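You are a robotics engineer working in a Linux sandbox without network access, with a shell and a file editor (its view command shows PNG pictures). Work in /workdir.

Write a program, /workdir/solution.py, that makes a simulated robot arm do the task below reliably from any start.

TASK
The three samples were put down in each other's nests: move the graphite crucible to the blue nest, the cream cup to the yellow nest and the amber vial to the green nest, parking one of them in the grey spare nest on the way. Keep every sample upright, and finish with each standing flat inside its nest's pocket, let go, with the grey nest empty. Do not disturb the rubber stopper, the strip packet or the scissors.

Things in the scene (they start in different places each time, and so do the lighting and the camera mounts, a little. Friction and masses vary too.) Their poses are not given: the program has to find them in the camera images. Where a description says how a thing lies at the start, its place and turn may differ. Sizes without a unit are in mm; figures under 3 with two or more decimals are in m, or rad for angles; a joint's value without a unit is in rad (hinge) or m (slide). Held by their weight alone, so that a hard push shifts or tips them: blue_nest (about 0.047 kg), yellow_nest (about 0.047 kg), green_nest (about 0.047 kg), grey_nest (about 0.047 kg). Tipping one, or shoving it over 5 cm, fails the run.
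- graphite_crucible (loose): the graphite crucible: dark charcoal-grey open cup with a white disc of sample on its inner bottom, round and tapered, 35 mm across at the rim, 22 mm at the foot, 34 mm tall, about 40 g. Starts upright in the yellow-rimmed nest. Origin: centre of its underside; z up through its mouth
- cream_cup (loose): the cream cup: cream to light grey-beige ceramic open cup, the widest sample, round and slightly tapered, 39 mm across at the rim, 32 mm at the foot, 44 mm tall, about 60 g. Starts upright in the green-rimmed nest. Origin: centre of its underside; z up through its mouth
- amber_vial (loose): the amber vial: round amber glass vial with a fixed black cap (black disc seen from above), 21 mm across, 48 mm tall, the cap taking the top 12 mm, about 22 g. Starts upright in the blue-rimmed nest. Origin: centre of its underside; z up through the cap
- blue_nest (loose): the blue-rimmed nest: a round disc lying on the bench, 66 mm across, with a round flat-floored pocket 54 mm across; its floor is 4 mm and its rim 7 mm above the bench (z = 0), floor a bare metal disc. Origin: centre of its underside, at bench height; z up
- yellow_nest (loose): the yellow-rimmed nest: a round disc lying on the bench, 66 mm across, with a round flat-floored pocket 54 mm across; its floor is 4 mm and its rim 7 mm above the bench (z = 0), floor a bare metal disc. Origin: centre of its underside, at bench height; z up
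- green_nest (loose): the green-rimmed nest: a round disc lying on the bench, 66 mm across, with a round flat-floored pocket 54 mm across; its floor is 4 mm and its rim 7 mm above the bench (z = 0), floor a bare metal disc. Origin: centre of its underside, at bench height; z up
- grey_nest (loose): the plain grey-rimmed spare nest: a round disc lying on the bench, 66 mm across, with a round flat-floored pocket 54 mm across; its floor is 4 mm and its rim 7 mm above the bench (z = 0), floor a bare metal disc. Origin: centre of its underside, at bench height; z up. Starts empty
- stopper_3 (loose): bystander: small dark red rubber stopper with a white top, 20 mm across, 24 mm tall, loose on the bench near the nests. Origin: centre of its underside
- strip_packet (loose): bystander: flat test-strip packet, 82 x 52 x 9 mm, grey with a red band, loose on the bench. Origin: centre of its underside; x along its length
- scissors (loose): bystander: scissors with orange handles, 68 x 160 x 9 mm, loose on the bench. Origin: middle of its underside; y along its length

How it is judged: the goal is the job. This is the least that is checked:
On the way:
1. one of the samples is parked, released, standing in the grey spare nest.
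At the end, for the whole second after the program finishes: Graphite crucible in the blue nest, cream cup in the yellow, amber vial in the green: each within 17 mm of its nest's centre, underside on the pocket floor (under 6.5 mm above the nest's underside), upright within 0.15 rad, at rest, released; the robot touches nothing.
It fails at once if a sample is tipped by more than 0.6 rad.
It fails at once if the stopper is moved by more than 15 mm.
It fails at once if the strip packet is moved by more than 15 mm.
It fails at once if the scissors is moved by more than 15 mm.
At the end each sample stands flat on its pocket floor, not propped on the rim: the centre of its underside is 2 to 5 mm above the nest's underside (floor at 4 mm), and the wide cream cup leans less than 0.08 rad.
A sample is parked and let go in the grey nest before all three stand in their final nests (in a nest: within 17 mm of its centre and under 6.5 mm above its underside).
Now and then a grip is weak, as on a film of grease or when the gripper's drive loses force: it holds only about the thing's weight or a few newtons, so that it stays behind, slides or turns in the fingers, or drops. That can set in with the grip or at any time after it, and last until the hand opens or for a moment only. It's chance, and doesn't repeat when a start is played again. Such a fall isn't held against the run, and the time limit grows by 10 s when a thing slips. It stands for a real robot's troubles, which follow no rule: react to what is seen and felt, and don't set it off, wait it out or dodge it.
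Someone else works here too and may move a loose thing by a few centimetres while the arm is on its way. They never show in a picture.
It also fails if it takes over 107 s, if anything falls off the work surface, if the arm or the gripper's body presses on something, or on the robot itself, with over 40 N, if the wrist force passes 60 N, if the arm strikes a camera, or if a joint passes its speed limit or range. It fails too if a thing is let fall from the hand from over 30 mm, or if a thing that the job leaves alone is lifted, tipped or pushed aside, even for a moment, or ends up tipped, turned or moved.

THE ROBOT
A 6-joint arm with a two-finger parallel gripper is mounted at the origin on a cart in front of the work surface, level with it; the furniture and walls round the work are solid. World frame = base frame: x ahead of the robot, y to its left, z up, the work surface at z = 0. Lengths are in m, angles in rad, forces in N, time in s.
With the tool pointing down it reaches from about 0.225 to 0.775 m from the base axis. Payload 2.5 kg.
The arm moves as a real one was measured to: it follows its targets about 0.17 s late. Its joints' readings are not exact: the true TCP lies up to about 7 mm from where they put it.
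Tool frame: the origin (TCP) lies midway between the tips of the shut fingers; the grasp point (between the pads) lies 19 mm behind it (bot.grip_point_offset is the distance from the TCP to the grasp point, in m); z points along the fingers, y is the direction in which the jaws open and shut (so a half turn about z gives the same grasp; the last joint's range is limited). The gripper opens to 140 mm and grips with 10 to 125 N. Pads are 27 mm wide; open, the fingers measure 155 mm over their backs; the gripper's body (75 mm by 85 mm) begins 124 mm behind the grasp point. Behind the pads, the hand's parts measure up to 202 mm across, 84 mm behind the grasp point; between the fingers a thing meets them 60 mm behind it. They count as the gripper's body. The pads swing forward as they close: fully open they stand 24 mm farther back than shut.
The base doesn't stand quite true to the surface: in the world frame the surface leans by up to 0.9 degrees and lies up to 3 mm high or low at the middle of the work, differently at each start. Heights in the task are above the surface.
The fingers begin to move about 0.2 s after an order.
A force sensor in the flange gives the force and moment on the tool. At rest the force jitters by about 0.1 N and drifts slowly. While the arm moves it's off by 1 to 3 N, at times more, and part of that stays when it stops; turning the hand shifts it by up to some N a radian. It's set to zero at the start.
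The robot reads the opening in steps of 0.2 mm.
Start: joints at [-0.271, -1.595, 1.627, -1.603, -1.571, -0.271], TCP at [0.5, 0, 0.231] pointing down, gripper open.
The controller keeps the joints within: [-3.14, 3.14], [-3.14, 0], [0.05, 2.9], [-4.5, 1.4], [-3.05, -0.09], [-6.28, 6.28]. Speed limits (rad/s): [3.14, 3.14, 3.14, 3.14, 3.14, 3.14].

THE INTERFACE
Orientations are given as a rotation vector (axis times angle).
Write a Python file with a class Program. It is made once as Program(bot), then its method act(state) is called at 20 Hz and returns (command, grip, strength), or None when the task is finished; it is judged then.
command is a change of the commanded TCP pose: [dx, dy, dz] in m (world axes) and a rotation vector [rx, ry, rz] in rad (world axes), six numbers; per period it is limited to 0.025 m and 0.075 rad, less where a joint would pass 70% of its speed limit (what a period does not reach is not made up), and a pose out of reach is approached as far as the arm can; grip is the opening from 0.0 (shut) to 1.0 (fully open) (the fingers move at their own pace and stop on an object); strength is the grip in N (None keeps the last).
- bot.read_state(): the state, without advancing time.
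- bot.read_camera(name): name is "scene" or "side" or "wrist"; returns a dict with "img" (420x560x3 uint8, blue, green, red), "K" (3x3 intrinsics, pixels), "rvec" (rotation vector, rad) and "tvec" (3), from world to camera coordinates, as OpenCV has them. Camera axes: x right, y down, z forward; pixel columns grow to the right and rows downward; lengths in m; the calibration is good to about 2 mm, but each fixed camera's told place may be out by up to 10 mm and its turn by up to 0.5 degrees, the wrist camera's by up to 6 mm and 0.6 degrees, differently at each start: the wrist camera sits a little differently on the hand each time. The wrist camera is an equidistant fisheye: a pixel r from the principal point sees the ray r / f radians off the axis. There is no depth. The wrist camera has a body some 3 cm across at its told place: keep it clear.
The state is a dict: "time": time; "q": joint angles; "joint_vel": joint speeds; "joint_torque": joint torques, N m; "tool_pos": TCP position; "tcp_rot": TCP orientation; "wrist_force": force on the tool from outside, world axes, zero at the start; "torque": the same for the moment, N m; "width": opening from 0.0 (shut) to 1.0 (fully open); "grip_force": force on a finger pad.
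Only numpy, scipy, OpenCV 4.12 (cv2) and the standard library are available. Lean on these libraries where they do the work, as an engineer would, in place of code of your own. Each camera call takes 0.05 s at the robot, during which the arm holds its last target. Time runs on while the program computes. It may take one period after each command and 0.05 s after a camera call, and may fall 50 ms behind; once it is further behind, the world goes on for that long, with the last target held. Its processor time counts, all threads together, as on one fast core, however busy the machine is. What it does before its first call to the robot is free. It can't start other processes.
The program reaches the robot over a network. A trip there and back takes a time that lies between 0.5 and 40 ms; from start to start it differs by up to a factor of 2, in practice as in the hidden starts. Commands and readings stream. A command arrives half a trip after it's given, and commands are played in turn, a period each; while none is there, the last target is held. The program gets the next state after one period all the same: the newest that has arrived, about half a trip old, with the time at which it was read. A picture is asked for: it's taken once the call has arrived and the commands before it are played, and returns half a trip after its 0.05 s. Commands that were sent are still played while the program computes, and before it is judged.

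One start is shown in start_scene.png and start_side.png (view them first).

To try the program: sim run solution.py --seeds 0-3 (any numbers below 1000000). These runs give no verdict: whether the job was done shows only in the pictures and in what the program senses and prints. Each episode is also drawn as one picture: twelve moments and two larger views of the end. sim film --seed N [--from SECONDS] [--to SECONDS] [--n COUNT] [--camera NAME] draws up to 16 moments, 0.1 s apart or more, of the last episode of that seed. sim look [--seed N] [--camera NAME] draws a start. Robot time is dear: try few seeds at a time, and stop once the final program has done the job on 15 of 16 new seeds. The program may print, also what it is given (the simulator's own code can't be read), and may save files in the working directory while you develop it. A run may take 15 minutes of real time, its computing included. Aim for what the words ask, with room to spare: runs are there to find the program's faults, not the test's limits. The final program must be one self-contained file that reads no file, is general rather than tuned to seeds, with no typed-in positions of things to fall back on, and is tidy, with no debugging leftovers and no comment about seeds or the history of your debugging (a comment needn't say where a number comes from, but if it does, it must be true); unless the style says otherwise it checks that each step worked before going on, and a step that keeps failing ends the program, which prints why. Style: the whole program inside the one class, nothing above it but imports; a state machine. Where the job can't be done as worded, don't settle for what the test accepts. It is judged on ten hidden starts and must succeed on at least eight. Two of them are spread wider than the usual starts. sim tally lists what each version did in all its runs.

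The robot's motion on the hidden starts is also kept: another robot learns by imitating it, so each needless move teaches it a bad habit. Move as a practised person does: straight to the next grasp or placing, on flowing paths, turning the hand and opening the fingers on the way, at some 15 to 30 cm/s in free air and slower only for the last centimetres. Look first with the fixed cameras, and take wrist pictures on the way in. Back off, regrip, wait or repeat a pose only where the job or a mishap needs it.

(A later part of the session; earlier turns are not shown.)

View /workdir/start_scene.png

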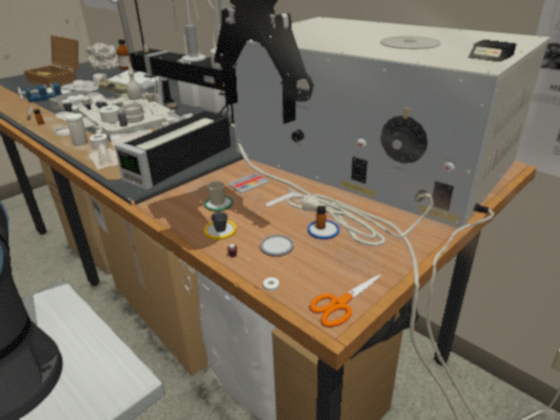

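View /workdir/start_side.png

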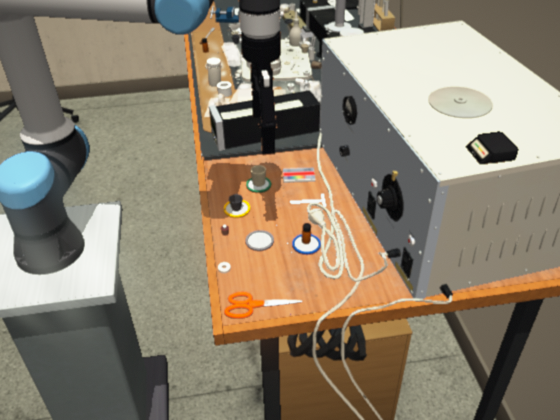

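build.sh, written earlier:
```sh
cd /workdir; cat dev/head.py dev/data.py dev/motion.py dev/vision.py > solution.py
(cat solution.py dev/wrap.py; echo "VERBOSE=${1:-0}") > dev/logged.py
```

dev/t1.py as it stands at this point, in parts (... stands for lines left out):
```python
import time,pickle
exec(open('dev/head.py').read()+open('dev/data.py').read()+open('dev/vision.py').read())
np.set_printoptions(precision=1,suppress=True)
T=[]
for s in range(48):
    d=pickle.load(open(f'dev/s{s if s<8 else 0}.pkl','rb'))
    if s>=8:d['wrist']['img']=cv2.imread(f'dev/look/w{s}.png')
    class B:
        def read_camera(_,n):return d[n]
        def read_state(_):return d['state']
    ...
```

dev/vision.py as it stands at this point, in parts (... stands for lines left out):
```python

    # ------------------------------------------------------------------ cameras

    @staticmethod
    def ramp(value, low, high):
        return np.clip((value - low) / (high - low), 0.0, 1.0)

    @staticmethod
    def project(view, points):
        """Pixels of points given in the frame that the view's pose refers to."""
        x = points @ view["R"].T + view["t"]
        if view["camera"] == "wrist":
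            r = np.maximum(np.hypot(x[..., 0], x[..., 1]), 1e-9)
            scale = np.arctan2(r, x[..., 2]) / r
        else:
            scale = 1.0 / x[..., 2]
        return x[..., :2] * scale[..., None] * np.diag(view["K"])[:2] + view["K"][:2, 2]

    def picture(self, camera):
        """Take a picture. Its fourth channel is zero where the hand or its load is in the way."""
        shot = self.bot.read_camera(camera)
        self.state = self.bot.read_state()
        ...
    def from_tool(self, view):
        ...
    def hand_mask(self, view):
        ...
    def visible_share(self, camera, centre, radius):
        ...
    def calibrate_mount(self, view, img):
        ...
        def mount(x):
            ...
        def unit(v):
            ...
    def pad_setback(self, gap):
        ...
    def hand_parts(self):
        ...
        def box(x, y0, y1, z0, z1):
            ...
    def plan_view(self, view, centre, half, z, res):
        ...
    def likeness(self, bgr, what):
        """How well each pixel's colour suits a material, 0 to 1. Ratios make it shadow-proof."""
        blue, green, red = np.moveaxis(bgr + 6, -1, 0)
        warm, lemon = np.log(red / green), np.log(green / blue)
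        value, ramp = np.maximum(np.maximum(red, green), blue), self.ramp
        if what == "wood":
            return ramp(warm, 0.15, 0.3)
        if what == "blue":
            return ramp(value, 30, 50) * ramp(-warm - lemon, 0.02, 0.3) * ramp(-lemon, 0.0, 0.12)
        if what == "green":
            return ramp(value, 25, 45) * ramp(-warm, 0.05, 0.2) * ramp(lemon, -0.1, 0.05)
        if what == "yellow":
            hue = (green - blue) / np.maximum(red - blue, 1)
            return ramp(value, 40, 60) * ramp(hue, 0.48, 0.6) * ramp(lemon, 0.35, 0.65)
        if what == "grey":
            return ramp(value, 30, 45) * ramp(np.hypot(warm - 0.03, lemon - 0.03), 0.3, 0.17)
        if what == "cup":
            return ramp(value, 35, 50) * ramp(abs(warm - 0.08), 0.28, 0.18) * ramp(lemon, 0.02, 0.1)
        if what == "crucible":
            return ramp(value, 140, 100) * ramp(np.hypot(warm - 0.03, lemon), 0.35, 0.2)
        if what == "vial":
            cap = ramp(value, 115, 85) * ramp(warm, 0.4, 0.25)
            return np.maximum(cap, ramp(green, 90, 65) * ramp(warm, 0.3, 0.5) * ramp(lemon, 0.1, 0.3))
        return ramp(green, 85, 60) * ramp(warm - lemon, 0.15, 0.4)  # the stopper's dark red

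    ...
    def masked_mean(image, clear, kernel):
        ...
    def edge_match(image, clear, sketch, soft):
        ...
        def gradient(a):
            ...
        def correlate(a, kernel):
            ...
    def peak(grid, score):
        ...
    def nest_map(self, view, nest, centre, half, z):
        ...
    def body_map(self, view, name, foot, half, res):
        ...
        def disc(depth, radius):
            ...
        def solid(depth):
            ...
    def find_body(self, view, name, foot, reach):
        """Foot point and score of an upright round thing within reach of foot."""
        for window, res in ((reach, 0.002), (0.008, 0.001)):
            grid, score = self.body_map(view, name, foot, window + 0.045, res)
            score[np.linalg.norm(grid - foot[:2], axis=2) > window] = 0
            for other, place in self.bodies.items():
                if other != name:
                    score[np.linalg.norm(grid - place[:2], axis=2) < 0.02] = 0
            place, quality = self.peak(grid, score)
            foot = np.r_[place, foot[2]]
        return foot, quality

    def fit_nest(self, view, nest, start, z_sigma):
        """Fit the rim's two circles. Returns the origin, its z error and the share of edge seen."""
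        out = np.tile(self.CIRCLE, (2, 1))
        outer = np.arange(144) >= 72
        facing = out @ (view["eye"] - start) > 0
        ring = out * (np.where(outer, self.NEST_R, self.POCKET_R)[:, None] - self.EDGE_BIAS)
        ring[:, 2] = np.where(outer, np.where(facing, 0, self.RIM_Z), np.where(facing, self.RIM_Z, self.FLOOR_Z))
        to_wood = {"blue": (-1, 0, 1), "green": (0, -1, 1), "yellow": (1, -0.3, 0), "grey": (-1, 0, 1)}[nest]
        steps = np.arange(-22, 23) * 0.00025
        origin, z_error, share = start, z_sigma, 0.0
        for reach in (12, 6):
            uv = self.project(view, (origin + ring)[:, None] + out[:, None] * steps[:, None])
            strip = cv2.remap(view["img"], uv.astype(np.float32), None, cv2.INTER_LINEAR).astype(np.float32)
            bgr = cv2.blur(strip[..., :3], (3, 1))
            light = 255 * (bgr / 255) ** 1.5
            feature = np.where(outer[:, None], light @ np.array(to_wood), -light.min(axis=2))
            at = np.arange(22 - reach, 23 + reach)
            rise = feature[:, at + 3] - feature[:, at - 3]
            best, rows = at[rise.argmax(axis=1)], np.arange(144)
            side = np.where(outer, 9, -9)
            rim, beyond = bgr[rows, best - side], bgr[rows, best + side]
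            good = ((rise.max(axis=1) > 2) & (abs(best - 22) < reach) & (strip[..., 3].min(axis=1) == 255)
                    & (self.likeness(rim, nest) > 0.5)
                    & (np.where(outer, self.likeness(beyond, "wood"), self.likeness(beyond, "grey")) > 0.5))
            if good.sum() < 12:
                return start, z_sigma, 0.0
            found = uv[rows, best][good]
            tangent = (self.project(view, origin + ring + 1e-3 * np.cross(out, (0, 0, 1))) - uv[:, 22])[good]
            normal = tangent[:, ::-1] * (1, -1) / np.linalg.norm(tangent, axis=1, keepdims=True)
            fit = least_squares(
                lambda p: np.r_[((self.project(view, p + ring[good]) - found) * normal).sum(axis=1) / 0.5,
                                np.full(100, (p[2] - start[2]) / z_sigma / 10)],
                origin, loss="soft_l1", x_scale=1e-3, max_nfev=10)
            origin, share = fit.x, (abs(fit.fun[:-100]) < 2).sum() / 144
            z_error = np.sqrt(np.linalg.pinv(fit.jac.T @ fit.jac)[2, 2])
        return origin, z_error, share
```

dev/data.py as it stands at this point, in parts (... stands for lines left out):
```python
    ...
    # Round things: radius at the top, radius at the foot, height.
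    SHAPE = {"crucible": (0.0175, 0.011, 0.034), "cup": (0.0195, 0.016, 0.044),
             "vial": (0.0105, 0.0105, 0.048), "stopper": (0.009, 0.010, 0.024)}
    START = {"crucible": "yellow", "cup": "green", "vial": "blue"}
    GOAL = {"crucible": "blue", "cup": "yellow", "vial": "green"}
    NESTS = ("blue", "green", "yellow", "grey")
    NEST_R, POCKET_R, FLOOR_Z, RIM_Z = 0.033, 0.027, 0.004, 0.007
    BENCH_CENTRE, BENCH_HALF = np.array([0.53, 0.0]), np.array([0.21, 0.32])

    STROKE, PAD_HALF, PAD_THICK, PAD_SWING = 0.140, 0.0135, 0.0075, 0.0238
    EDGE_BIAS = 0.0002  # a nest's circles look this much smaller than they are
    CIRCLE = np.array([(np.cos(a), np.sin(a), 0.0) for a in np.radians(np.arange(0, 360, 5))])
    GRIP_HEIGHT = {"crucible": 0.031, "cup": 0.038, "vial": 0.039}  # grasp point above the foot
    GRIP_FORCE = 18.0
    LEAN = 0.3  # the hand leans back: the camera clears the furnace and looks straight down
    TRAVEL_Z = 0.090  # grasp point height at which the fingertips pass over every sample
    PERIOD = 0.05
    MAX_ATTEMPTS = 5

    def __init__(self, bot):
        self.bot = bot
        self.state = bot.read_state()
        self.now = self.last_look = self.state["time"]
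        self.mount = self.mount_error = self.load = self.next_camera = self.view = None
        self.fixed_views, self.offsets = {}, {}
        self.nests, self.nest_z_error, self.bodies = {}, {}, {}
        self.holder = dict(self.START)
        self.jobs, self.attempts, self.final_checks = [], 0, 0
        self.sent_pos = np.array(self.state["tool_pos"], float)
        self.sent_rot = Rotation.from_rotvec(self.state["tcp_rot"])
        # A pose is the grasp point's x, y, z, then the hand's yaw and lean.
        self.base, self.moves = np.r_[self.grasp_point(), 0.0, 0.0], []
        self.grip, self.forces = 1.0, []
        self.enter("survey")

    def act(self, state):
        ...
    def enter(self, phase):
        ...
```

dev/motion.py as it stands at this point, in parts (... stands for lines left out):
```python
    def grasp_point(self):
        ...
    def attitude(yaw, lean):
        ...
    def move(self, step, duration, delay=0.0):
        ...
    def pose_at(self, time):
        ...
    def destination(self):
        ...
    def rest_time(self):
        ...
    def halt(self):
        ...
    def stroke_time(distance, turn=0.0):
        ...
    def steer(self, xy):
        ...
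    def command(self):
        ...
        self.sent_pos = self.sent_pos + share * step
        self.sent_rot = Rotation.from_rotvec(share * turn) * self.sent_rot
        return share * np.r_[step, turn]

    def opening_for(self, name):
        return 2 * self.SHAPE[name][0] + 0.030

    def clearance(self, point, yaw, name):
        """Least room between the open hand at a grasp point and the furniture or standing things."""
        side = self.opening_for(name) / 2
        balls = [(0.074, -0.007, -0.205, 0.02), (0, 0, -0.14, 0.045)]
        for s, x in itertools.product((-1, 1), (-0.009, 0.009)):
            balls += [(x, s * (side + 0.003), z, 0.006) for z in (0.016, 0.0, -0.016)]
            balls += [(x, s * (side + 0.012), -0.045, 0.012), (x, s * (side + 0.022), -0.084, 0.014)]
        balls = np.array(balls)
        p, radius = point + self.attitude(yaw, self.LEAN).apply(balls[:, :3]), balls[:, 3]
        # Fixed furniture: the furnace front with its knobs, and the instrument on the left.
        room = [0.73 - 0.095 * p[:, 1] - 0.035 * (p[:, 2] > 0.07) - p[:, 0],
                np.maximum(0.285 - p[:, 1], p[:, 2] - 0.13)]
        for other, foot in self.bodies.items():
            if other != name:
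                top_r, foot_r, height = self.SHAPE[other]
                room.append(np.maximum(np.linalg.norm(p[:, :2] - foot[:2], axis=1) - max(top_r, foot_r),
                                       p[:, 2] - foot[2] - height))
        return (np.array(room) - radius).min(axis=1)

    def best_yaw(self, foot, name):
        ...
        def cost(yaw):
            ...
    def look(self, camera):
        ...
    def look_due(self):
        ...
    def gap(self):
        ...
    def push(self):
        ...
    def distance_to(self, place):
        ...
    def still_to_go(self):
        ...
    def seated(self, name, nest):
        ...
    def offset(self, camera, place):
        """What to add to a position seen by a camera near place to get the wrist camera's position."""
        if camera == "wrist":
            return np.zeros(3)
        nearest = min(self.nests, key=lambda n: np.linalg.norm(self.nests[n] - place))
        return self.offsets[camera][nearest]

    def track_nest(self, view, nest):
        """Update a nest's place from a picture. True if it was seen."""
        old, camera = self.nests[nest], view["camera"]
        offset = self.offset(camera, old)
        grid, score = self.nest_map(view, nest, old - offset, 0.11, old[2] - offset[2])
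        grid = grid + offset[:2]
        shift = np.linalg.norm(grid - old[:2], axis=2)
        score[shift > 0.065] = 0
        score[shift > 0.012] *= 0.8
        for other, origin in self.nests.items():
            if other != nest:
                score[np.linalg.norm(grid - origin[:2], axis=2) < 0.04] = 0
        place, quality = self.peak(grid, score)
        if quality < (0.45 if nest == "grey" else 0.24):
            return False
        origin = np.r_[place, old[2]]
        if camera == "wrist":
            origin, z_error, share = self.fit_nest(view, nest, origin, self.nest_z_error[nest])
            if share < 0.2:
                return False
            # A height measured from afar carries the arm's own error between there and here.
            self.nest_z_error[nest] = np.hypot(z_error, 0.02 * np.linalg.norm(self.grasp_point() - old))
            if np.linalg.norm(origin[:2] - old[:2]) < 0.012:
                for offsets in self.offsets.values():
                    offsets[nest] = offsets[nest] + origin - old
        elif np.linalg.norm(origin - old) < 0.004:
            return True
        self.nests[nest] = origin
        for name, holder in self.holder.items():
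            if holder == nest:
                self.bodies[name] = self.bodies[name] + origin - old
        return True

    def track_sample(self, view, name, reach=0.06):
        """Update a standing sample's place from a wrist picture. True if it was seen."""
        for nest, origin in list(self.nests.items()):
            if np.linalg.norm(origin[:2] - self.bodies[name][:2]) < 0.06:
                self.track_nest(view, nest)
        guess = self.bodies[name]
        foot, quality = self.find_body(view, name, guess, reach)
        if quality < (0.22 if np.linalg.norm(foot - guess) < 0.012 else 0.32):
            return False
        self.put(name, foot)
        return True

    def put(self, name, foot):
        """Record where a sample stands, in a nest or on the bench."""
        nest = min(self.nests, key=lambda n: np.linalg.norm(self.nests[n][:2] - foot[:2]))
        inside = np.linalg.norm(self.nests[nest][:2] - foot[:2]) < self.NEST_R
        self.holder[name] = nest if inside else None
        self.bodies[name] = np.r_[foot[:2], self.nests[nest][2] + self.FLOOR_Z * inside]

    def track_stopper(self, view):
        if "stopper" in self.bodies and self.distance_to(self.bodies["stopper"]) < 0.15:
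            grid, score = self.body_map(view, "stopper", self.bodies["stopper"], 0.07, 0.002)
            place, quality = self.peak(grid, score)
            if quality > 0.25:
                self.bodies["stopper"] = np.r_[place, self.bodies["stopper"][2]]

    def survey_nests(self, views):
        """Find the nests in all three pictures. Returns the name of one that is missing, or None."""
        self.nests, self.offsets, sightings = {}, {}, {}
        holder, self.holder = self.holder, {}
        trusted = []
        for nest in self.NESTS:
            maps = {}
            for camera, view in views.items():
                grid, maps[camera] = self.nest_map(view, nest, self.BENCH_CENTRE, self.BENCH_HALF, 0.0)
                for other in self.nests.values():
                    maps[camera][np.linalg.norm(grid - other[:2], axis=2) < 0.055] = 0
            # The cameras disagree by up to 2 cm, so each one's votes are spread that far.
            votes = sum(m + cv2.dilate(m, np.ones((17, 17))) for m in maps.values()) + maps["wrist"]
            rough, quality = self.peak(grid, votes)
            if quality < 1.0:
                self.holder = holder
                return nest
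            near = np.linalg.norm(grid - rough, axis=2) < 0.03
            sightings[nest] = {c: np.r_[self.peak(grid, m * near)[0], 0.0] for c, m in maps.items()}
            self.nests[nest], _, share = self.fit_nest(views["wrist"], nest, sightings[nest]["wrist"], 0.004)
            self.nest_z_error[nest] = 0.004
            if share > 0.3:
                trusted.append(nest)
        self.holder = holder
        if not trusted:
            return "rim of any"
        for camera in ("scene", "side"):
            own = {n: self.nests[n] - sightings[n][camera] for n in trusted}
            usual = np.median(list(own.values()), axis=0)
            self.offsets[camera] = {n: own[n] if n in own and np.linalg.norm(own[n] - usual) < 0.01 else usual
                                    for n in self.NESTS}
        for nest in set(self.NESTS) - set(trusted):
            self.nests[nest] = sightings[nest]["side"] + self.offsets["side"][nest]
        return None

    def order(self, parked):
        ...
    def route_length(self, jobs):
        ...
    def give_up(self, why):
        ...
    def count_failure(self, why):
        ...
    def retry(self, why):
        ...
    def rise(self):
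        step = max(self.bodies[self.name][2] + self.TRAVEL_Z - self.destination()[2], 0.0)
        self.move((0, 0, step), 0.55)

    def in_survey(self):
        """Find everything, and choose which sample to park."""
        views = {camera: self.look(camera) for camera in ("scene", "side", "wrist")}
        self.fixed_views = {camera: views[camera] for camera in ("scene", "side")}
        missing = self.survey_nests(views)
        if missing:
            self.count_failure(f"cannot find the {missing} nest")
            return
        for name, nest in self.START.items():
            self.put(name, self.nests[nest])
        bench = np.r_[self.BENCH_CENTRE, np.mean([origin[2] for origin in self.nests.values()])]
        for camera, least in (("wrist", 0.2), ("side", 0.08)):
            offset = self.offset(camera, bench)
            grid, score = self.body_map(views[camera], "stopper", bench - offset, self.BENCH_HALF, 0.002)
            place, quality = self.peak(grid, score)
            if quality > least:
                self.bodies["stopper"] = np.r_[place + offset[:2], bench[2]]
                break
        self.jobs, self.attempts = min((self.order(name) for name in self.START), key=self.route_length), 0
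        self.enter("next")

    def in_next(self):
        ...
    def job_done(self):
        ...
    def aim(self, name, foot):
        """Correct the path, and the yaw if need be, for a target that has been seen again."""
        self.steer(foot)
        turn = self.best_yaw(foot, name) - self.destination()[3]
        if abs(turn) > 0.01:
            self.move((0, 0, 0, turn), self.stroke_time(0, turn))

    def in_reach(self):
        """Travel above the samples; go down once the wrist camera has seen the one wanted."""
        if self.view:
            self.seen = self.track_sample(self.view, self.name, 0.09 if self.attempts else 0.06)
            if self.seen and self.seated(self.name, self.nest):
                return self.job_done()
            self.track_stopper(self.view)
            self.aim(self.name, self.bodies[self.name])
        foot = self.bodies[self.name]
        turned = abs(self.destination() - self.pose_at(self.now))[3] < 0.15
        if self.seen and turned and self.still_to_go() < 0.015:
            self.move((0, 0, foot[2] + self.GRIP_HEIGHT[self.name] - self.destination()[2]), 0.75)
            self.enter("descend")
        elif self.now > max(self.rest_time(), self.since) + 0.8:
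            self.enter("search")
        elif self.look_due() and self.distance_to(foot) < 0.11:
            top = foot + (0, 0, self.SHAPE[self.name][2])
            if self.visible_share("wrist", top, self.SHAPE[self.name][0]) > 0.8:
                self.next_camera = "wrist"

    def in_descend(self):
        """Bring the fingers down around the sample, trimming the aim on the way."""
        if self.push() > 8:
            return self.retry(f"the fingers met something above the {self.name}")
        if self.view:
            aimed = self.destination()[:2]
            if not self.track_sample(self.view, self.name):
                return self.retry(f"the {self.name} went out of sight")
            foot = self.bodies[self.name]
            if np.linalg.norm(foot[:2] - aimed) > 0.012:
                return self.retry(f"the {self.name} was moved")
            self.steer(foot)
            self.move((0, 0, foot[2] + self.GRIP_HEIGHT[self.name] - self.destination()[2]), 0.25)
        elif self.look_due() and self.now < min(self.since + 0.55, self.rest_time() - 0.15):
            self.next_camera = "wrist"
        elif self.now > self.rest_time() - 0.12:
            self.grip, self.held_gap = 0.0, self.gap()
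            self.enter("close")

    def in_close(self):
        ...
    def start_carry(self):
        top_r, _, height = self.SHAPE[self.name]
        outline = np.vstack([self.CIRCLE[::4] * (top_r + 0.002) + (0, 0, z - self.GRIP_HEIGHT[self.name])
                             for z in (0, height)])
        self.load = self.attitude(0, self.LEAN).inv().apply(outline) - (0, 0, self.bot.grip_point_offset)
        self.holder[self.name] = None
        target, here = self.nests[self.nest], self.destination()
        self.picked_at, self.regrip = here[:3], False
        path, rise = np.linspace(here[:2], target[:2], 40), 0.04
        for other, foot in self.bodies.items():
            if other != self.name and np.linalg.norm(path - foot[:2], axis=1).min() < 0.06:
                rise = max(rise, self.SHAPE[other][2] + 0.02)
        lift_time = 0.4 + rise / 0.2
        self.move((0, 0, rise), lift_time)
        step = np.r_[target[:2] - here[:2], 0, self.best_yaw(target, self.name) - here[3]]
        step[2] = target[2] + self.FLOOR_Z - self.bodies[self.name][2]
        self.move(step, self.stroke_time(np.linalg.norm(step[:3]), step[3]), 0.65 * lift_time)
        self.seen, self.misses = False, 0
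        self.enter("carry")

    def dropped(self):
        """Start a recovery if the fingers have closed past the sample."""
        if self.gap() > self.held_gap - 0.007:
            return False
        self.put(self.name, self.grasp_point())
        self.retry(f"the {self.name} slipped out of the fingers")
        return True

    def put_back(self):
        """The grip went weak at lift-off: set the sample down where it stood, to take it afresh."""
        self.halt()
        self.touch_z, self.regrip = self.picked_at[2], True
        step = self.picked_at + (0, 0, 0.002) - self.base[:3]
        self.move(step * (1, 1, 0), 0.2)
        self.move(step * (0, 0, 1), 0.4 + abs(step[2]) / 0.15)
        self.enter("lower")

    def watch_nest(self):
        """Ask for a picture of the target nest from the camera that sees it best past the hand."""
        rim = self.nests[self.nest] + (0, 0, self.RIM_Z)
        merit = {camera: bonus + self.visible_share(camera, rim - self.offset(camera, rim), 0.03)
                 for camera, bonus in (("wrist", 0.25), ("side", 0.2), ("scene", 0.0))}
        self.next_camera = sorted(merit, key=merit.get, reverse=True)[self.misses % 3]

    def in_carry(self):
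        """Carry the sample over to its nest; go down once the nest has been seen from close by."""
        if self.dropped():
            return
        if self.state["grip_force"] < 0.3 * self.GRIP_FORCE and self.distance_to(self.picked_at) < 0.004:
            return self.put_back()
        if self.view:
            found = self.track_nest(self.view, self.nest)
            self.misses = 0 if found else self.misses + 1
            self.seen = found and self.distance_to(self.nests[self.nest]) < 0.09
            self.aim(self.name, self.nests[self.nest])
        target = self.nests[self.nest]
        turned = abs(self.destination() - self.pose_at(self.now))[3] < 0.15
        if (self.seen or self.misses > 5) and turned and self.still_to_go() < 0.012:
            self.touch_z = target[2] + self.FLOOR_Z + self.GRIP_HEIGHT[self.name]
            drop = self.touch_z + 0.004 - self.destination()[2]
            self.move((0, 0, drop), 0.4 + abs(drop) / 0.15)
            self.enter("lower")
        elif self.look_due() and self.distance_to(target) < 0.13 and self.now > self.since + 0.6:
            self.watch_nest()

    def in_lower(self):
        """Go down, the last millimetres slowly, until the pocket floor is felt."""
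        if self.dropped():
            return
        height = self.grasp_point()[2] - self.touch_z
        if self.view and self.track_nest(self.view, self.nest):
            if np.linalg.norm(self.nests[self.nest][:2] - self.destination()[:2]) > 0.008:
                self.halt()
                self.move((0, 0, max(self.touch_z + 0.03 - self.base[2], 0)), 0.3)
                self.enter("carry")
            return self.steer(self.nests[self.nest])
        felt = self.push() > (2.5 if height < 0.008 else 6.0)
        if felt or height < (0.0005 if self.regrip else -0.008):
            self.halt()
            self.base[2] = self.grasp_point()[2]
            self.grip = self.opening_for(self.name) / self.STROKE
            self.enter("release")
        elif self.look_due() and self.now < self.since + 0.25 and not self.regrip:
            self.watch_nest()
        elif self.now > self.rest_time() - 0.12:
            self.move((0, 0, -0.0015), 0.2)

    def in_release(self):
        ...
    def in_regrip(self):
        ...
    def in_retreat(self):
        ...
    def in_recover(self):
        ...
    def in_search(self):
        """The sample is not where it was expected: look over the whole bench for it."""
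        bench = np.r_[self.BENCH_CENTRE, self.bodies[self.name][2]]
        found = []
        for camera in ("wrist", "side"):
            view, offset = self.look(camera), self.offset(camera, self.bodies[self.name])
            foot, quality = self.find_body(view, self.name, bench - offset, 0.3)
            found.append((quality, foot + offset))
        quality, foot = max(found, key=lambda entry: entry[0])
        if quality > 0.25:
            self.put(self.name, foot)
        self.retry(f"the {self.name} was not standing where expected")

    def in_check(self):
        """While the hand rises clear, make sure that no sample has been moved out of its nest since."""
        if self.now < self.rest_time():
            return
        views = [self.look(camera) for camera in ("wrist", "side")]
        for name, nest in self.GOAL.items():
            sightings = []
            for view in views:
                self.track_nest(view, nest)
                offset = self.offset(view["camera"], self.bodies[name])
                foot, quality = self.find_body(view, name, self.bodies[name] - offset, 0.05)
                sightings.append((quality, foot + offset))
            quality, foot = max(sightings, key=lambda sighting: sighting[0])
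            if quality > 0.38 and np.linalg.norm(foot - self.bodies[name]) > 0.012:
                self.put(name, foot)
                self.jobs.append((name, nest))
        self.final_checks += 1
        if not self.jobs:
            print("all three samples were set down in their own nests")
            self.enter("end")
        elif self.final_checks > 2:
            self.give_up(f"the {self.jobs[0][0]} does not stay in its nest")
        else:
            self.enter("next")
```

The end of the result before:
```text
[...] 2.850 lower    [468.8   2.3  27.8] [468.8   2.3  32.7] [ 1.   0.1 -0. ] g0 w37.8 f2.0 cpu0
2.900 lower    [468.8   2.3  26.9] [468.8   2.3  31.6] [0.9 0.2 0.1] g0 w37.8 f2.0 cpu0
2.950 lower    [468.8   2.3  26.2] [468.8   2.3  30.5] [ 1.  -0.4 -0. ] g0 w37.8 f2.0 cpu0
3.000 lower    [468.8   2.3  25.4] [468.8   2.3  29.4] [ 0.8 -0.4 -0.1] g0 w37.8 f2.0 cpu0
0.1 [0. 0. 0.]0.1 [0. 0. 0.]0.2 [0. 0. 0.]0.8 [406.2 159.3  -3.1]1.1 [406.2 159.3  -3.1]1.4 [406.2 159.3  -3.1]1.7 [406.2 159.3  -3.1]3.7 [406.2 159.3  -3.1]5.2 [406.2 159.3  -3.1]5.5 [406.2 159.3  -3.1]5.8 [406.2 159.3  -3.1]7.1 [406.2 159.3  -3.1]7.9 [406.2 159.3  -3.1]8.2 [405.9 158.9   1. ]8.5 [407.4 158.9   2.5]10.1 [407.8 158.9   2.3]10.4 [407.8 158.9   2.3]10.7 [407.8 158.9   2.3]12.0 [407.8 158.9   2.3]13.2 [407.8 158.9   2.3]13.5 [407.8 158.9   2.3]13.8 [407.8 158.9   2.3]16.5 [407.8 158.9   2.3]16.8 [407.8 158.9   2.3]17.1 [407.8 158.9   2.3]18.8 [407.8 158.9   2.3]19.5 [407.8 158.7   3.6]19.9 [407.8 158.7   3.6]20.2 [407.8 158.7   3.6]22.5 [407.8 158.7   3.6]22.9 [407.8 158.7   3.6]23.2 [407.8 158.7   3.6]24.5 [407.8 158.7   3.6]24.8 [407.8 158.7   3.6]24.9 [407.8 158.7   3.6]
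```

```bash
cd /workdir; python3 -c "
exec(open('dev/rl.py').read())
dump(1799219148695,16.7,18.8)
sheet(1799219148695,(170,330,210,370),f=2,cols=5,sel=(13,19.6))"
```

View /workdir/dev/o.png

```text
16.717 carry    [417.5 152.6  87.4] [440.2 119.2  87.6] [ 0.8  0.  -0.6] g0 w32.1 f18.4 cpu1
16.767 lower    [414.2 157.5  86.7] [434.7 127.5  87.6] [ 0.5 -0.3 -1.5] g0 w32.1 f18.4 cpu11
16.883 lower    [413.4 158.7  84.8] [424.  143.4  87.5] [ 0.7  0.8 -0.4] g0 w32.1 f18.4 cpu0
16.933 lower    [413.3 158.9  81.8] [421.  147.8  87.4] [ 0.6 -0.  -0.6] g0 w32.1 f18.4 cpu1
16.983 lower    [413.3 158.9  77.9] [418.4 151.6  87.1] [-0.2  0.7 -0.7] g0 w32.1 f18.4 cpu0
17.033 lower    [413.3 158.9  70.3] [416.5 154.5  86.1] [ 0.2  0.3 -0.1] g0 w32.1 f18.4 cpu1
17.083 lower    [413.3 158.9  60.8] [415.2 156.4  84.3] [ 0.7 -0.3 -0.2] g0 w32.1 f18.4 cpu9
17.200 lower    [413.3 158.9  55. ] [413.8 158.3  76.5] [ 0.3  0.2 -1. ] g0 w32.1 f18.4 cpu0
17.250 lower    [413.3 158.9  49.2] [413.7 158.6  73.1] [ 0.9 -0.2 -0.1] g0 w32.1 f18.4 cpu0
17.300 lower    [413.3 158.9  43.6] [413.7 158.7  68.5] [ 0.3 -0.5 -0.4] g0 w32.1 f18.4 cpu0
17.350 lower    [413.3 158.9  38.4] [413.7 158.8  63.1] [ 1.  -0.6 -0.5] g0 w32.1 f18.4 cpu0
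17.400 lower    [413.3 158.9  33.7] [413.6 158.9  57.4] [ 0.9  0.  -0.8] g0 w32.1 f18.4 cpu0
17.450 lower    [413.3 158.9  29.6] [413.5 158.9  51.8] [ 1.  -0.2 -1.3] g0 w32.1 f18.4 cpu0
17.500 lower    [413.3 158.9  26.5] [413.5 158.9  46.3] [ 0.7  0.  -0.8] g0 w32.1 f18.4 cpu0
17.550 lower    [413.3 158.9  24.1] [413.5 158.9  41.1] [ 0.8  0.7 -0.4] g0 w32.1 f18.4 cpu0
17.600 lower    [413.3 158.9  22.6] [413.4 158.9  36.4] [ 0.4  0.7 -1.1] g0 w32.1 f18.4 cpu0
17.650 lower    [413.3 158.9  21.9] [413.3 158.9  32.3] [ 1.  -0.1 -0.8] g0 w32.1 f18.4 cpu0
17.700 lower    [413.3 158.9  21.1] [413.3 158.9  28.9] [ 0.8 -0.  -1.2] g0 w32.1 f18.4 cpu0
17.750 lower    [413.3 158.9  20.4] [413.2 158.9  26.3] [ 0.4 -0.  -1.1] g0 w32.1 f18.4 cpu0
17.800 lower    [413.3 158.9  19.6] [413.2 158.9  24.4] [ 0.5  0.  -0.8] g0 w32.1 f18.4 cpu0
17.850 lower    [413.3 158.9  18.9] [413.3 158.9  23. ] [ 0.5 -0.2 -0.8] g0 w32.1 f18.4 cpu0
17.900 lower    [413.3 158.9  18.1] [413.3 158.9  21.8] [ 0.9  0.1 -0.7] g0 w32.1 f18.4 cpu0
17.950 lower    [413.3 158.9  17.4] [413.3 158.9  20.9] [ 1.  -0.1 -0.3] g0 w32.1 f18.4 cpu0
18.000 lower    [413.3 158.9  16.6] [413.4 158.9  20.1] [ 0.7 -0.5  1. ] g0 w32.1 f18.5 cpu0
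18.050 lower    [413.3 158.9  15.9] [413.5 158.9  19.4] [ 0.8 -0.3  1.1] g0 w32.1 f18.7 cpu0
18.100 lower    [413.3 158.9  15.1] [413.5 158.9  18.6] [ 0.9 -0.2  1.7] g0 w32.1 f18.8 cpu0
18.150 lower    [413.3 158.9  14.4] [413.5 158.9  17.9] [0.9 0.  2. ] g0 w32.1 f19.0 cpu0
18.200 lower    [413.3 158.9  13.6] [413.5 158.9  17.1] [ 1.  -0.4  1.7] g0 w32.1 f19.2 cpu1
18.250 release  [413.3 158.9  16.6] [413.8 158.9  16.6] [-1.3 -0.9 10.6] g65 w32.1 f19.9 cpu0
18.300 release  [413.3 158.9  16.6] [414.2 158.9  16.3] [-3.4 -1.6 17.5] g65 w32.1 f20.5 cpu0
18.350 release  [413.3 158.9  16.6] [414.6 158.9  16.3] [-3.2 -1.1 18. ] g65 w32.1 f20.5 cpu0
18.400 release  [413.3 158.9  16.6] [414.4 158.9  16.5] [-1.6 -0.7 11.3] g65 w32.1 f20.0 cpu0
18.450 release  [413.3 158.9  16.6] [414.1 158.9  16.7] [-0.2 -0.7  7.1] g65 w32.1 f19.7 cpu0
18.500 retreat  [413.3 158.9  18. ] [413.7 158.9  16.6] [ 0.9 -0.2 -0.7] g65 w38.1 f0.0 cpu0
18.550 retreat  [413.3 158.9  22. ] [413.4 158.9  16.5] [ 0.7 -0.3 -0.6] g65 w50.4 f0.0 cpu0
18.600 retreat  [413.3 158.9  27.9] [413.3 158.9  16.6] [ 0.9 -0.5 -0.5] g65 w62.6 f0.0 cpu0
18.650 retreat  [413.3 158.9  35.2] [413.2 158.9  17.3] [ 0.8 -0.4 -1. ] g65 w65.0 f0.0 cpu0
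18.700 retreat  [413.3 158.9  48.3] [413.1 158.8  19.2] [ 1.2 -0.1 -1.6] g65 w65.0 f0.0 cpu0
18.750 reach    [414.6 158.8  62.4] [413.1 158.8  22.6] [ 0.3 -0.9 -1.7] g69 w65.0 f0.0 cpu30
```

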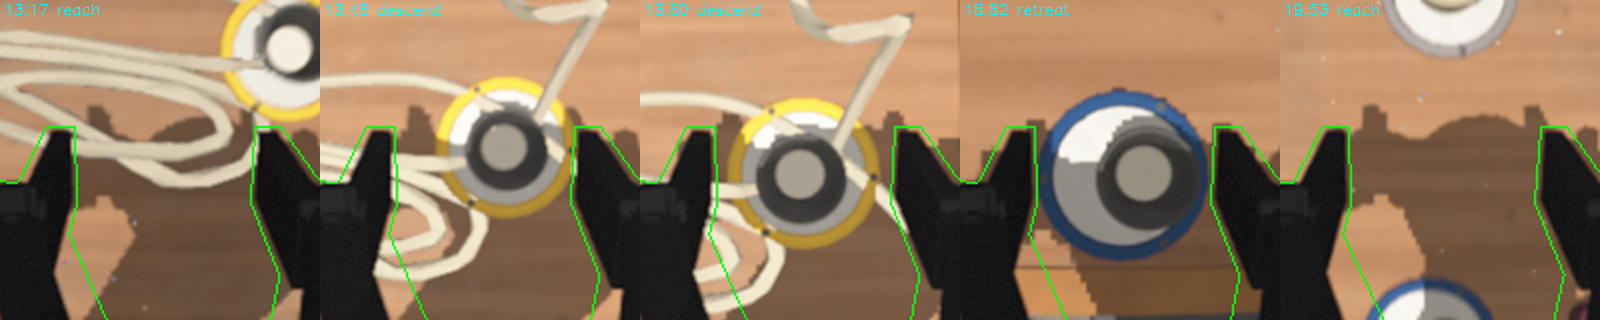

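```bash
cd /workdir; python3 -c "
exec(open('dev/rl.py').read())
dump(1799219148695,13.9,15.0)
print([round(r['state']['width']*140,1) for r in load(1799219148695)[0] if 14.3<r['state']['time']<17][::2])
for p,r,v in views(load(1799219148695)[1]):
    p.bodies={}
    if 13<r['state']['time']<14: print(p.find_body(v,'crucible',r['bodies']['crucible'],.02)[0]*1e3)
"
```

```text
13.900 descend  [ 658.8 -211.6   23. ] [ 659.3 -212.    41.7] [1.  0.2 0.2] g65 w65.0 f0.0 cpu0
13.950 close    [ 658.7 -211.5   21.6] [ 659.3 -212.    37.1] [ 0.6 -0.1 -0.4] g0 w65.0 f0.0 cpu0
14.000 close    [ 658.6 -211.4   21.4] [ 659.2 -211.9   32.5] [ 0.8 -0.4 -0.9] g0 w65.0 f0.0 cpu0
14.050 close    [ 658.6 -211.4   21.4] [ 659.  -211.8   28.6] [ 0.5 -0.7 -0.8] g0 w65.0 f0.0 cpu0
14.100 close    [ 658.6 -211.4   21.4] [ 658.8 -211.6   25.7] [ 0.8 -0.8 -0.9] g0 w65.0 f0.0 cpu0
14.150 close    [ 658.6 -211.4   21.4] [ 658.7 -211.5   23.8] [ 0.7 -0.6 -0.7] g0 w65.0 f0.0 cpu1
14.200 close    [ 658.6 -211.4   21.4] [ 658.6 -211.4   22.7] [ 1.1 -0.6 -0.4] g0 w59.0 f0.0 cpu0
14.250 close    [ 658.6 -211.4   21.4] [ 658.6 -211.4   22.1] [ 1.  -0.1 -0.5] g0 w46.9 f0.0 cpu0
14.300 close    [ 658.6 -211.4   21.4] [ 658.6 -211.4   21.8] [ 1.  -0.2 -0.2] g0 w34.4 f0.4 cpu0
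14.350 close    [ 658.6 -211.4   21.4] [ 658.8 -211.4   21.9] [-0.1  0.3  2.9] g0 w32.7 f17.4 cpu0
14.400 carry    [ 658.6 -211.4   22.3] [ 658.8 -211.4   21.9] [-0.1  0.1  3.1] g0 w32.7 f17.5 cpu2
14.450 carry    [ 658.6 -211.4   24.8] [ 658.8 -211.4   21.9] [0.1 0.6 3.2] g0 w32.7 f17.5 cpu0
14.500 carry    [ 658.6 -211.4   28.7] [ 658.7 -211.4   21.8] [0.7 0.2 0.4] g0 w32.7 f17.6 cpu0
14.550 carry    [ 658.6 -211.4   33.7] [ 658.5 -211.4   22. ] [ 0.9 -0.3 -1. ] g0 w32.7 f17.6 cpu0
14.600 carry    [ 658.6 -211.4   39.5] [ 658.5 -211.3   23.1] [ 0.9  0.3 -0.8] g0 w32.5 f17.6 cpu0
14.650 carry    [ 658.6 -211.4   45.9] [ 658.4 -211.3   25.2] [ 0.5  0.2 -1.5] g0 w32.1 f18.4 cpu0
14.700 carry    [ 658.6 -211.4   52.7] [ 658.4 -211.3   28.5] [-0.  -0.3 -1.8] g0 w32.1 f18.4 cpu0
14.750 carry    [ 658.6 -211.4   59.6] [ 658.4 -211.3   32.8] [ 0.5 -0.6 -2.7] g0 w32.1 f18.4 cpu0
14.800 carry    [ 658.6 -211.4   66.3] [ 658.5 -211.3   38. ] [ 0.1  0.2 -1.2] g0 w32.1 f18.4 cpu0
14.850 carry    [ 658.5 -211.3   72.6] [ 658.5 -211.4   43.8] [ 1.2  0.3 -1.5] g0 w32.1 f18.4 cpu0
14.900 carry    [ 657.8 -210.2   78.3] [ 658.6 -211.4   50.1] [ 0.7 -0.6 -1.6] g0 w32.1 f18.4 cpu0
14.950 carry    [ 656.3 -207.9   83. ] [ 658.6 -211.4   56.6] [ 0.9  0.  -1.7] g0 w32.1 f18.4 cpu0
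15.000 carry    [ 654.  -204.4   86.6] [ 658.6 -211.3   63.1] [ 0.7 -0.3 -1. ] g0 w32.1 f18.4 cpu0
[32.7, 32.7, 32.7, 32.1, 32.1, 32.1, 32.1, 32.1, 32.1, 32.1, 32.1, 32.1, 32.1, 32.1, 32.1, 32.1, 32.1, 32.1, 32.1, 32.1, 32.1, 32.1, 32.1, 32.1, 32.1, 32.1]
[ 654.9 -212.6    8.5]
[ 653.8 -212.    10.2]
[ 653.1 -211.4    9.1]
```

```bash
cd /workdir; python3 - <<'E'
def sub(s,a,b):
    assert s.count(a)==1,(s.count(a),a); return s.replace(a,b)
def cut(s,a,b,new):
    i=s.index(a);j=s.index(b,i) if b else len(s);return s[:i]+new+s[j:]
s=open('dev/vision.py').read()
s=sub(s,"40 * res","20 * res")
s=sub(s,"score[np.linalg.norm(grid - foot[:2], axis=2) > window] = 0","score[(np.linalg.norm(grid - foot[:2], axis=2) > window) | ~self.on_bench(grid)] = 0")
s=sub(s,'''            place, quality = self.peak(grid, score)
            foot = np.r_[place, foot[2]]
''','''            place, quality = self.peak(grid, score)
            if quality <= 0:
                break
            foot = np.r_[place, foot[2]]
''')
s=sub(s,'''        if what == "blue":''','''        if what == "bare":
            return ramp(warm, 0.15, 0.3) * ramp(warm, 0.95, 0.8) * ramp(lemon, 1.1, 0.9)
        if what == "blue":''')
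s=sub(s,"        origin, z_error, share = start, z_sigma, 0.0\n","        origin = start\n")
s=sub(s,'''            fit = least_squares(''','''            # The height prior is split into small terms so that the robust loss leaves it quadratic.
            fit = least_squares(''')
open('dev/vision.py','w').write(s)

s=open('dev/data.py').read()
s=sub(s,"    BENCH_CENTRE, BENCH_HALF = np.array([0.53, 0.0]), np.array([0.21, 0.32])\n","    BENCH_CENTRE, BENCH_HALF = np.array([0.53, 0.0]), np.array([0.22, 0.34])  # the area searched\n")
s=sub(s,"    LEAN = 0.3  # the hand leans back: the camera clears the furnace and looks straight down\n","    LEAN = 0.3  # the hand leans back, so that its camera clears the furnace and looks straight down\n")
s=cut(s,"        self.mount = self.mount_error","        self.sent_pos",'''        self.mount = self.mount_error = self.next_camera = self.view = None
        self.fixed_views, self.offsets = {}, {}
        self.nests, self.nest_z_error, self.bodies = {}, {}, {}
        self.holder = {}  # the nest that each sample stands in, or None
        self.jobs, self.attempts, self.final_checks = [], 0, 0
        self.name = self.nest = self.load = self.picked_at = self.touch_z = self.held_gap = None
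        self.seen, self.regrip, self.misses, self.lean = False, False, 0, self.LEAN
''')
open('dev/data.py','w').write(s)

s=open('dev/motion.py').read()
s=s.replace("self.LEAN","self.lean")
s=sub(s,'''    def clearance(self''','''    @staticmethod
    def furnace_x(y):
        """The front face of the furnace, which is fixed furniture. Its knobs stand 35 mm proud."""
        return 0.73 - 0.095 * y

    def on_bench(self, points):
        x, y = points[..., 0], points[..., 1]
        return (x > 0.34) & (x < self.furnace_x(y) - 0.04) & (abs(y) < 0.30)

    def clearance(self''')
s=sub(s,'''        # Fixed furniture: the furnace front with its knobs, and the instrument on the left.
        room = [0.73 - 0.095 * p[:, 1] - 0.035 * (p[:, 2] > 0.07) - p[:, 0],
                np.maximum(0.285 - p[:, 1], p[:, 2] - 0.13)]''','''        room = [self.furnace_x(p[:, 1]) - 0.035 * (p[:, 2] > 0.07) - p[:, 0],
                np.maximum(0.285 - p[:, 1], p[:, 2] - 0.13)]  # the instrument on the left''')
s=sub(s,"        balls = [(0.074","        # Balls about the grasp point (x, y, z, radius): the camera, the body, then the fingers.\n        balls = [(0.074")
s=cut(s,"    def track_nest(","    def put(",'''    def track_nest(self, view, nest):
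        """Update a nest's place from a picture. True if it was seen."""
        old, camera = self.nests[nest], view["camera"]
        offset = self.offset(camera, old)
        grid, score = self.nest_map(view, nest, old - offset, 0.11, old[2] - offset[2])
        grid = grid + offset[:2]
        score[(np.linalg.norm(grid - old[:2], axis=2) > 0.07) | ~self.on_bench(grid)] = 0
        for other, origin in self.nests.items():
            if other != nest:
                score[np.linalg.norm(grid - origin[:2], axis=2) < 0.045] = 0
        place, quality = self.peak(grid, score)
        rival = score[np.linalg.norm(grid - place, axis=2) > 0.015].max()
        moved = np.linalg.norm(place - old[:2]) > 0.009
        if quality < (0.35 if nest == "grey" else 0.22) or (moved and quality < rival + 0.1):
            return False
        origin = np.r_[place, old[2]] if moved else old
        if camera == "wrist":
            fitted, z_error, share = self.fit_nest(view, nest, np.r_[place, old[2]], self.nest_z_error[nest])
            if share > 0.2:
                origin = fitted
                # A height measured from afar carries the arm's own error between there and here.
                self.nest_z_error[nest] = np.hypot(z_error, 0.02 * np.linalg.norm(self.grasp_point() - old))
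        if not moved:
            for offsets in self.offsets.values():
                offsets[nest] = offsets[nest] + origin - old
        self.nests[nest] = origin
        for name, holder in self.holder.items():
            if holder == nest:
                self.bodies[name] = self.bodies[name] + origin - old
        return True

    def in_wrist_view(self, nest):
        return self.visible_share("wrist", self.nests[nest] + (0, 0, self.RIM_Z), self.NEST_R) > 0.75

    def track_sample(self, view, name, reach=0.06):
        """Update a standing sample's place from a wrist picture. True if it was seen."""
        for nest in self.NESTS:
            if np.linalg.norm(self.nests[nest][:2] - self.bodies[name][:2]) < 0.06:
                self.track_nest(view, nest)
        guess = self.bodies[name]
        foot, quality = self.find_body(view, name, guess, reach)
        if quality < (0.27 if np.linalg.norm(foot - guess) < 0.012 else 0.42):
            return False
        self.put(name, foot)
        return True

''')
s=sub(s,'''        holder, self.holder = self.holder, {}
''','')
s=sub(s,'''                self.holder = holder
                return nest''','''                return nest''')
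s=sub(s,"        self.holder = holder\n","")
s=sub(s,"rough, quality = self.peak(grid, votes)","rough, quality = self.peak(grid, votes * self.on_bench(grid))")
s=sub(s,'''        self.jobs, self.attempts = min(''','''        crowding = max(x + 0.07 - self.furnace_x(y) for x, y, _ in self.nests.values())
        self.lean = self.LEAN + np.clip(crowding / 0.2, 0.0, 0.15)
        self.jobs, self.attempts = min(''')
s=sub(s,'''            self.steer(foot)
            self.move((0, 0, foot[2]''','''            if self.in_wrist_view(self.nest):
                self.track_nest(self.view, self.nest)
            self.steer(foot)
            self.move((0, 0, foot[2]''')
s=sub(s,"0.65 * lift_time","0.7 * lift_time")
s=cut(s,"    def put_back(","    def watch_nest(",'''    def bare_spot(self, near):
        """The grasp point for standing the held sample on the nearest clear patch of bench, or None."""
        z, offset = self.nests[self.nest][2], self.offset("side", near)
        grid, bgr, clear = self.plan_view(self.fixed_views["side"], self.BENCH_CENTRE, self.BENCH_HALF,
                                          z - offset[2], 0.004)
        bare = self.masked_mean(self.likeness(bgr, "bare"), clear, np.hypot(*np.mgrid[-10:11, -10:11]) <= 10.5)
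        spots = (grid + offset[:2])[(bare > 0.97) & self.on_bench(grid + (0.03, 0)) & (abs(grid[..., 1]) < 0.2)]
        taken = [*self.nests.values()] + [foot for name, foot in self.bodies.items() if name != self.name]
        for place in taken:
            spots = spots[np.linalg.norm(spots - place[:2], axis=1) > 0.068]
        distance = np.linalg.norm(spots - near[:2], axis=1)
        if len(spots) == 0 or distance.min() > 0.06:
            return None
        return np.r_[spots[distance.argmin()], z + self.GRIP_HEIGHT[self.name] - 0.003]

    def set_down_early(self):
        """The grip has gone weak: stand the sample nearby to take it afresh. False if its nest is nearer."""
        here = self.pose_at(self.now)[:3]
        if np.linalg.norm(here[:2] - self.picked_at[:2]) < 0.04:
            spot = self.picked_at
        elif np.linalg.norm(here[:2] - self.nests[self.nest][:2]) > 0.06:
            spot = self.bare_spot(here)
        else:
            spot = None
        if spot is None:
            return False
        self.halt()
        self.touch_z, self.regrip = spot[2], True
        step = spot + (0, 0, 0.002) - here
        across = np.linalg.norm(step[:2])
        self.move(step * (1, 1, 0), 0.2 + across / 0.2)
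        self.move(step * (0, 0, 1), 0.4 + abs(step[2]) / 0.15, across / 0.2)
        self.enter("lower")
        return True

''')
s=sub(s,'''        if self.state["grip_force"] < 0.3 * self.GRIP_FORCE and self.distance_to(self.picked_at) < 0.004:
            return self.put_back()
''','''        if self.state["grip_force"] < 0.3 * self.GRIP_FORCE and self.set_down_early():
            return
''')
s=sub(s,"self.seen = found and self.distance_to(self.nests[self.nest]) < 0.09","self.seen |= found and self.distance_to(self.nests[self.nest]) < 0.09")
s=sub(s,"if (self.seen or self.misses > 5) and turned","if self.seen and turned")
s=sub(s,"self.touch_z + 0.004 -","self.touch_z + 0.005 -")
s=sub(s,'''        elif self.look_due() and self.distance_to(target) < 0.13 and self.now > self.since + 0.6:
            self.watch_nest()
''','''        elif not self.seen and self.misses >= 4 and self.now > self.rest_time():
            here = self.destination()
            self.move((0, 0, max(target[2] + self.GRIP_HEIGHT[self.name] + 0.072 - here[2], 0.0)), 0.4)
            self.move((-0.065 * np.cos(here[3]), -0.065 * np.sin(here[3])), 0.6, 0.25)
            self.enter("peek")
        elif self.look_due() and self.distance_to(target) < 0.13 and self.now > self.since + 0.6:
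            self.watch_nest()

    def in_peek(self):
        """No camera could make out the nest: look at it with the hand drawn back out of the way."""
        if self.dropped():
            return
        if self.view is None:
            self.next_camera = "wrist" if self.now > self.rest_time() + 0.1 else None
        elif self.track_nest(self.view, self.nest):
            self.aim(self.name, self.nests[self.nest])
            self.seen, self.misses = True, 0
            self.enter("carry")
        else:
            self.count_failure(f"cannot see the {self.nest} nest")
''')
s=sub(s,"if quality > 0.25:\n            self.put(self.name, foot)","if quality > 0.33:\n            self.put(self.name, foot)")
s=sub(s,"quality > 0.38","quality > 0.45")
s=sub(s,'''        if self.view and self.track_nest(self.view, self.nest):
            if np.linalg.norm(self.nests[self.nest][:2] - self.destination()[:2]) > 0.008:
                self.halt()
                self.move((0, 0, max(self.touch_z + 0.03 - self.base[2], 0)), 0.3)
                self.enter("carry")
            return self.steer(self.nests[self.nest])
''','''        if self.view and not self.regrip and self.track_nest(self.view, self.nest):
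            if np.linalg.norm(self.nests[self.nest][:2] - self.destination()[:2]) > 0.008:
                self.halt()
                self.move((0, 0, max(self.touch_z + 0.03 - self.base[2], 0)), 0.3)
                self.enter("carry")
            return self.steer(self.nests[self.nest])
''')
s=sub(s,'''        self.move((0, 0, step), 0.55)''','''        self.move((0, 0, step), 0.55)''')
open('dev/motion.py','w').write(s)
E
sh dev/build.sh 0; sim run dev/logged.py --seeds 13-13 | grep -v drawn; sim run dev/logged.py --seeds 21-28 | grep -v drawn
```

```text
seed 13: ran (23.09 s, 0.67 s of it while the program computed)
  peaks (forces smoothed over 0.04 s; joint_speed as a share of its limit): {'wrist_N': 19.75, 'joint_speed': 0.32}; upsets: ['grey_nest was moved 32 mm at 1.1 s']
  printed:
    LOG 1799219548435
       5.69 crucible touch -2.3 mm, Fz 2.9, gap 32.5
            seated off [1.1 1.7 4. ] yaw 0.00
       10.78 cup touch +2.3 mm, Fz 5.5, gap 36.9
            seated off [ 0.1 -0.2  4. ] yaw 0.00
       16.10 vial touch +0.2 mm, Fz 7.2, gap 19.2
            seated off [ 1.3 -0.6  4. ] yaw 0.00
       20.73 crucible touch +4.5 mm, Fz 13.4, gap 32.5
            seated off [-2.  1.  4.] yaw 0.25
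    all three samples were set down in their own nests
    21.67 end crucible gp=[495.8 140.6  88.6] gap=65.0
1 run
seed 21: ran (23.0 s, 0.56 s of it while the program computed)
  peaks (forces smoothed over 0.04 s; joint_speed as a share of its limit): {'wrist_N': 15.69, 'joint_speed': 0.36}
  printed:
    LOG 1799219615482
       5.50 cup touch -2.2 mm, Fz 7.9, gap 36.9
            seated off [1.1 0.4 4. ] yaw 0.00
       10.04 vial touch +4.0 mm, Fz 6.2, gap 19.2
            seated off [-0.6  1.9  4. ] yaw 0.00
       15.30 crucible touch -0.5 mm, Fz 9.8, gap 32.5
            seated off [0.2 0.3 4. ] yaw 0.25
       20.59 cup touch +2.8 mm, Fz 11.1, gap 37.1
            seated off [0.4 0.  4. ] yaw 0.50
    all three samples were set down in their own nests
    21.53 end cup gp=[558.  204.5  90.6] gap=68.9
seed 22: ran (24.12 s, 0.53 s of it while the program computed)
  peaks (forces smoothed over 0.04 s; joint_speed as a share of its limit): {'wrist_N': 26.42, 'joint_speed': 0.35}
  printed:
    LOG 1799219615253
       6.35 crucible touch -0.2 mm, Fz 9.6, gap 32.7
            seated off [ 0.4 -0.4  4. ] yaw 0.00
       11.86 cup touch +5.1 mm, Fz 17.5, gap 37.1
            seated off [-1.1  1.3  4. ] yaw 0.00
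       16.42 vial touch +0.2 mm, Fz 7.7, gap 19.2
            seated off [ 0.6 -0.9  4. ] yaw 0.00
       21.73 crucible touch +0.3 mm, Fz 7.6, gap 32.7
            seated off [ 0.7 -0.6  4. ] yaw 0.00
    all three samples were set down in their own nests
    22.67 end crucible gp=[538.2  59.4  90.6] gap=65.0
seed 23: ran (23.27 s, 0.51 s of it while the program computed)
  peaks (forces smoothed over 0.04 s; joint_speed as a share of its limit): {'wrist_N': 20.68, 'joint_speed': 0.44}; upsets: ['grey_nest was moved 27 mm at 1.1 s']
  printed:
    LOG 1799219615218
       4.81 crucible touch +0.9 mm, Fz 8.7, gap 32.7
            seated off [ 0.7 -0.1  4. ] yaw 0.00
       10.28 cup touch +0.2 mm, Fz 3.2, gap 37.1
            seated off [-0.   1.5  4. ] yaw 0.00
       14.89 vial touch +2.1 mm, Fz 14.5, gap 19.2
            seated off [ 0.4 -0.1  4. ] yaw 0.00
       20.90 crucible touch -1.9 mm, Fz 10.8, gap 32.7
            seated off [ 0.9 -0.1  4. ] yaw 0.00
    all three samples were set down in their own nests
    21.85 end crucible gp=[ 586.3 -156.2   98.8] gap=65.0
seed 24: ran (24.86 s, 0.56 s of it while the program computed)
  peaks (forces smoothed over 0.04 s; joint_speed as a share of its limit): {'wrist_N': 32.78, 'joint_speed': 0.41}; upsets: ['grey_nest was moved 35 mm at 1.1 s']
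  printed:
    LOG 1799219615209
       4.61 cup touch +4.2 mm, Fz 11.5, gap 36.8
            seated off [ 0.9 -1.5  4. ] yaw 0.00
       9.83 vial touch +8.6 mm, Fz 24.4, gap 19.2
            seated off [-3.  2.  4.] yaw 0.00
       16.31 crucible touch +1.9 mm, Fz 8.2, gap 32.5
            seated off [ 0.4 -0.4  4. ] yaw 0.00
       22.43 cup touch +3.2 mm, Fz 8.7, gap 36.8
            seated off [-0.2 -1.1  4. ] yaw 0.00
    all three samples were set down in their own nests
    23.38 end cup gp=[523.  193.8  96.5] gap=68.9
seed 25: ran (25.07 s, 0.59 s of it while the program computed)
  peaks (forces smoothed over 0.04 s; joint_speed as a share of its limit): {'wrist_N': 18.8, 'joint_speed': 0.35}
  printed:
    LOG 1799219674276
       5.06 cup touch +2.6 mm, Fz 11.7, gap 36.8
            seated off [ 0.3 -0.3  4. ] yaw 0.00
       10.23 vial touch +0.0 mm, Fz 7.9, gap 19.0
            seated off [0.6 0.5 4. ] yaw 0.00
          14.76 nest scene blue False [645.  -14.5   1.5] 2.6
          15.38 nest scene blue False [645.  -14.5   1.5] 2.6
       16.13 crucible touch +0.2 mm, Fz 7.6, gap 32.7
            seated off [-0.1 -0.6  4. ] yaw 0.00
       22.73 cup touch -4.6 mm, Fz 12.3, gap 36.8
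            seated off [ 0.8 -1.1  4. ] yaw 0.00
    all three samples were set down in their own nests
    23.66 end cup gp=[ 632.7 -256.2   92.8] gap=68.9
seed 26: ran (24.84 s, 0.65 s of it while the program computed)
  peaks (forces smoothed over 0.04 s; joint_speed as a share of its limit): {'wrist_N': 23.09, 'joint_speed': 0.42}
  printed:
    LOG 1799219675862
       5.22 cup touch -0.9 mm, Fz 13.1, gap 36.9
            seated off [-0.1  0.1  4. ] yaw 0.75
       10.68 vial touch -0.5 mm, Fz 3.8, gap 19.2
            seated off [1.3 1.7 4. ] yaw 0.75
       16.09 crucible touch -1.0 mm, Fz 14.1, gap 32.5
            seated off [ 0.7 -0.   4. ] yaw 0.75
       22.46 cup touch +2.0 mm, Fz 9.7, gap 36.8
            seated off [0.3 0.1 4. ] yaw 0.75
    all three samples were set down in their own nests
    23.40 end cup gp=[ 616.9 -132.1   89.4] gap=68.9
seed 27: ran (26.36 s, 0.54 s of it while the program computed)
  peaks (forces smoothed over 0.04 s; joint_speed as a share of its limit): {'wrist_N': 18.35, 'joint_speed': 0.32}; upsets: ['grey_nest was moved 32 mm at 4.3 s']
  printed:
    LOG 1799219681913
       6.57 vial touch -0.2 mm, Fz 10.2, gap 19.2
            seated off [ 4.9 10.1  4. ] yaw 0.00
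      !! 9.53 carry crucible gf 4.1 [-0. -0.  0.]
       10.23 crucible touch +0.2 mm, Fz 1.2, gap 33.9
    10.48 regrip crucible gp=[569.2  -2.9  38.8] gap=39.7
    trying again: the grip on the crucible was weak
      !! 11.35 carry crucible gf 17.5 [ 0. -0.  0.]
       13.90 crucible touch -1.0 mm, Fz 12.6, gap 32.5
            seated off [0.4 0.2 4. ] yaw 0.00
       18.57 cup touch +1.6 mm, Fz 3.4, gap 37.1
            seated off [0.3 0.4 4. ] yaw 0.00
       23.98 vial touch -0.2 mm, Fz 10.1, gap 19.2
            seated off [-0.7  1.6  4. ] yaw 0.00
    all three samples were set down in their own nests
    24.93 end vial gp=[628.2 122.7  96. ] gap=51.0
seed 28: ran (23.78 s, 0.57 s of it while the program computed)
  peaks (forces smoothed over 0.04 s; joint_speed as a share of its limit): {'wrist_N': 20.26, 'joint_speed': 0.33}
  printed:
    LOG 1799219685845
       4.78 vial touch +1.3 mm, Fz 10.7, gap 19.2
            seated off [0.4 0.7 4. ] yaw 0.00
       10.38 crucible touch +3.6 mm, Fz 9.5, gap 32.5
            seated off [-0.1 -3.2  4. ] yaw 0.00
       15.84 cup touch -1.8 mm, Fz 11.4, gap 37.1
            seated off [1.2 0.3 4. ] yaw 0.75
       21.39 vial touch +2.0 mm, Fz 10.8, gap 19.3
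            seated off [-0.8  0.3  4. ] yaw 0.75
    all three samples were set down in their own nests
    22.34 end vial gp=[477.9 221.2  93.6] gap=51.0
8 run
```

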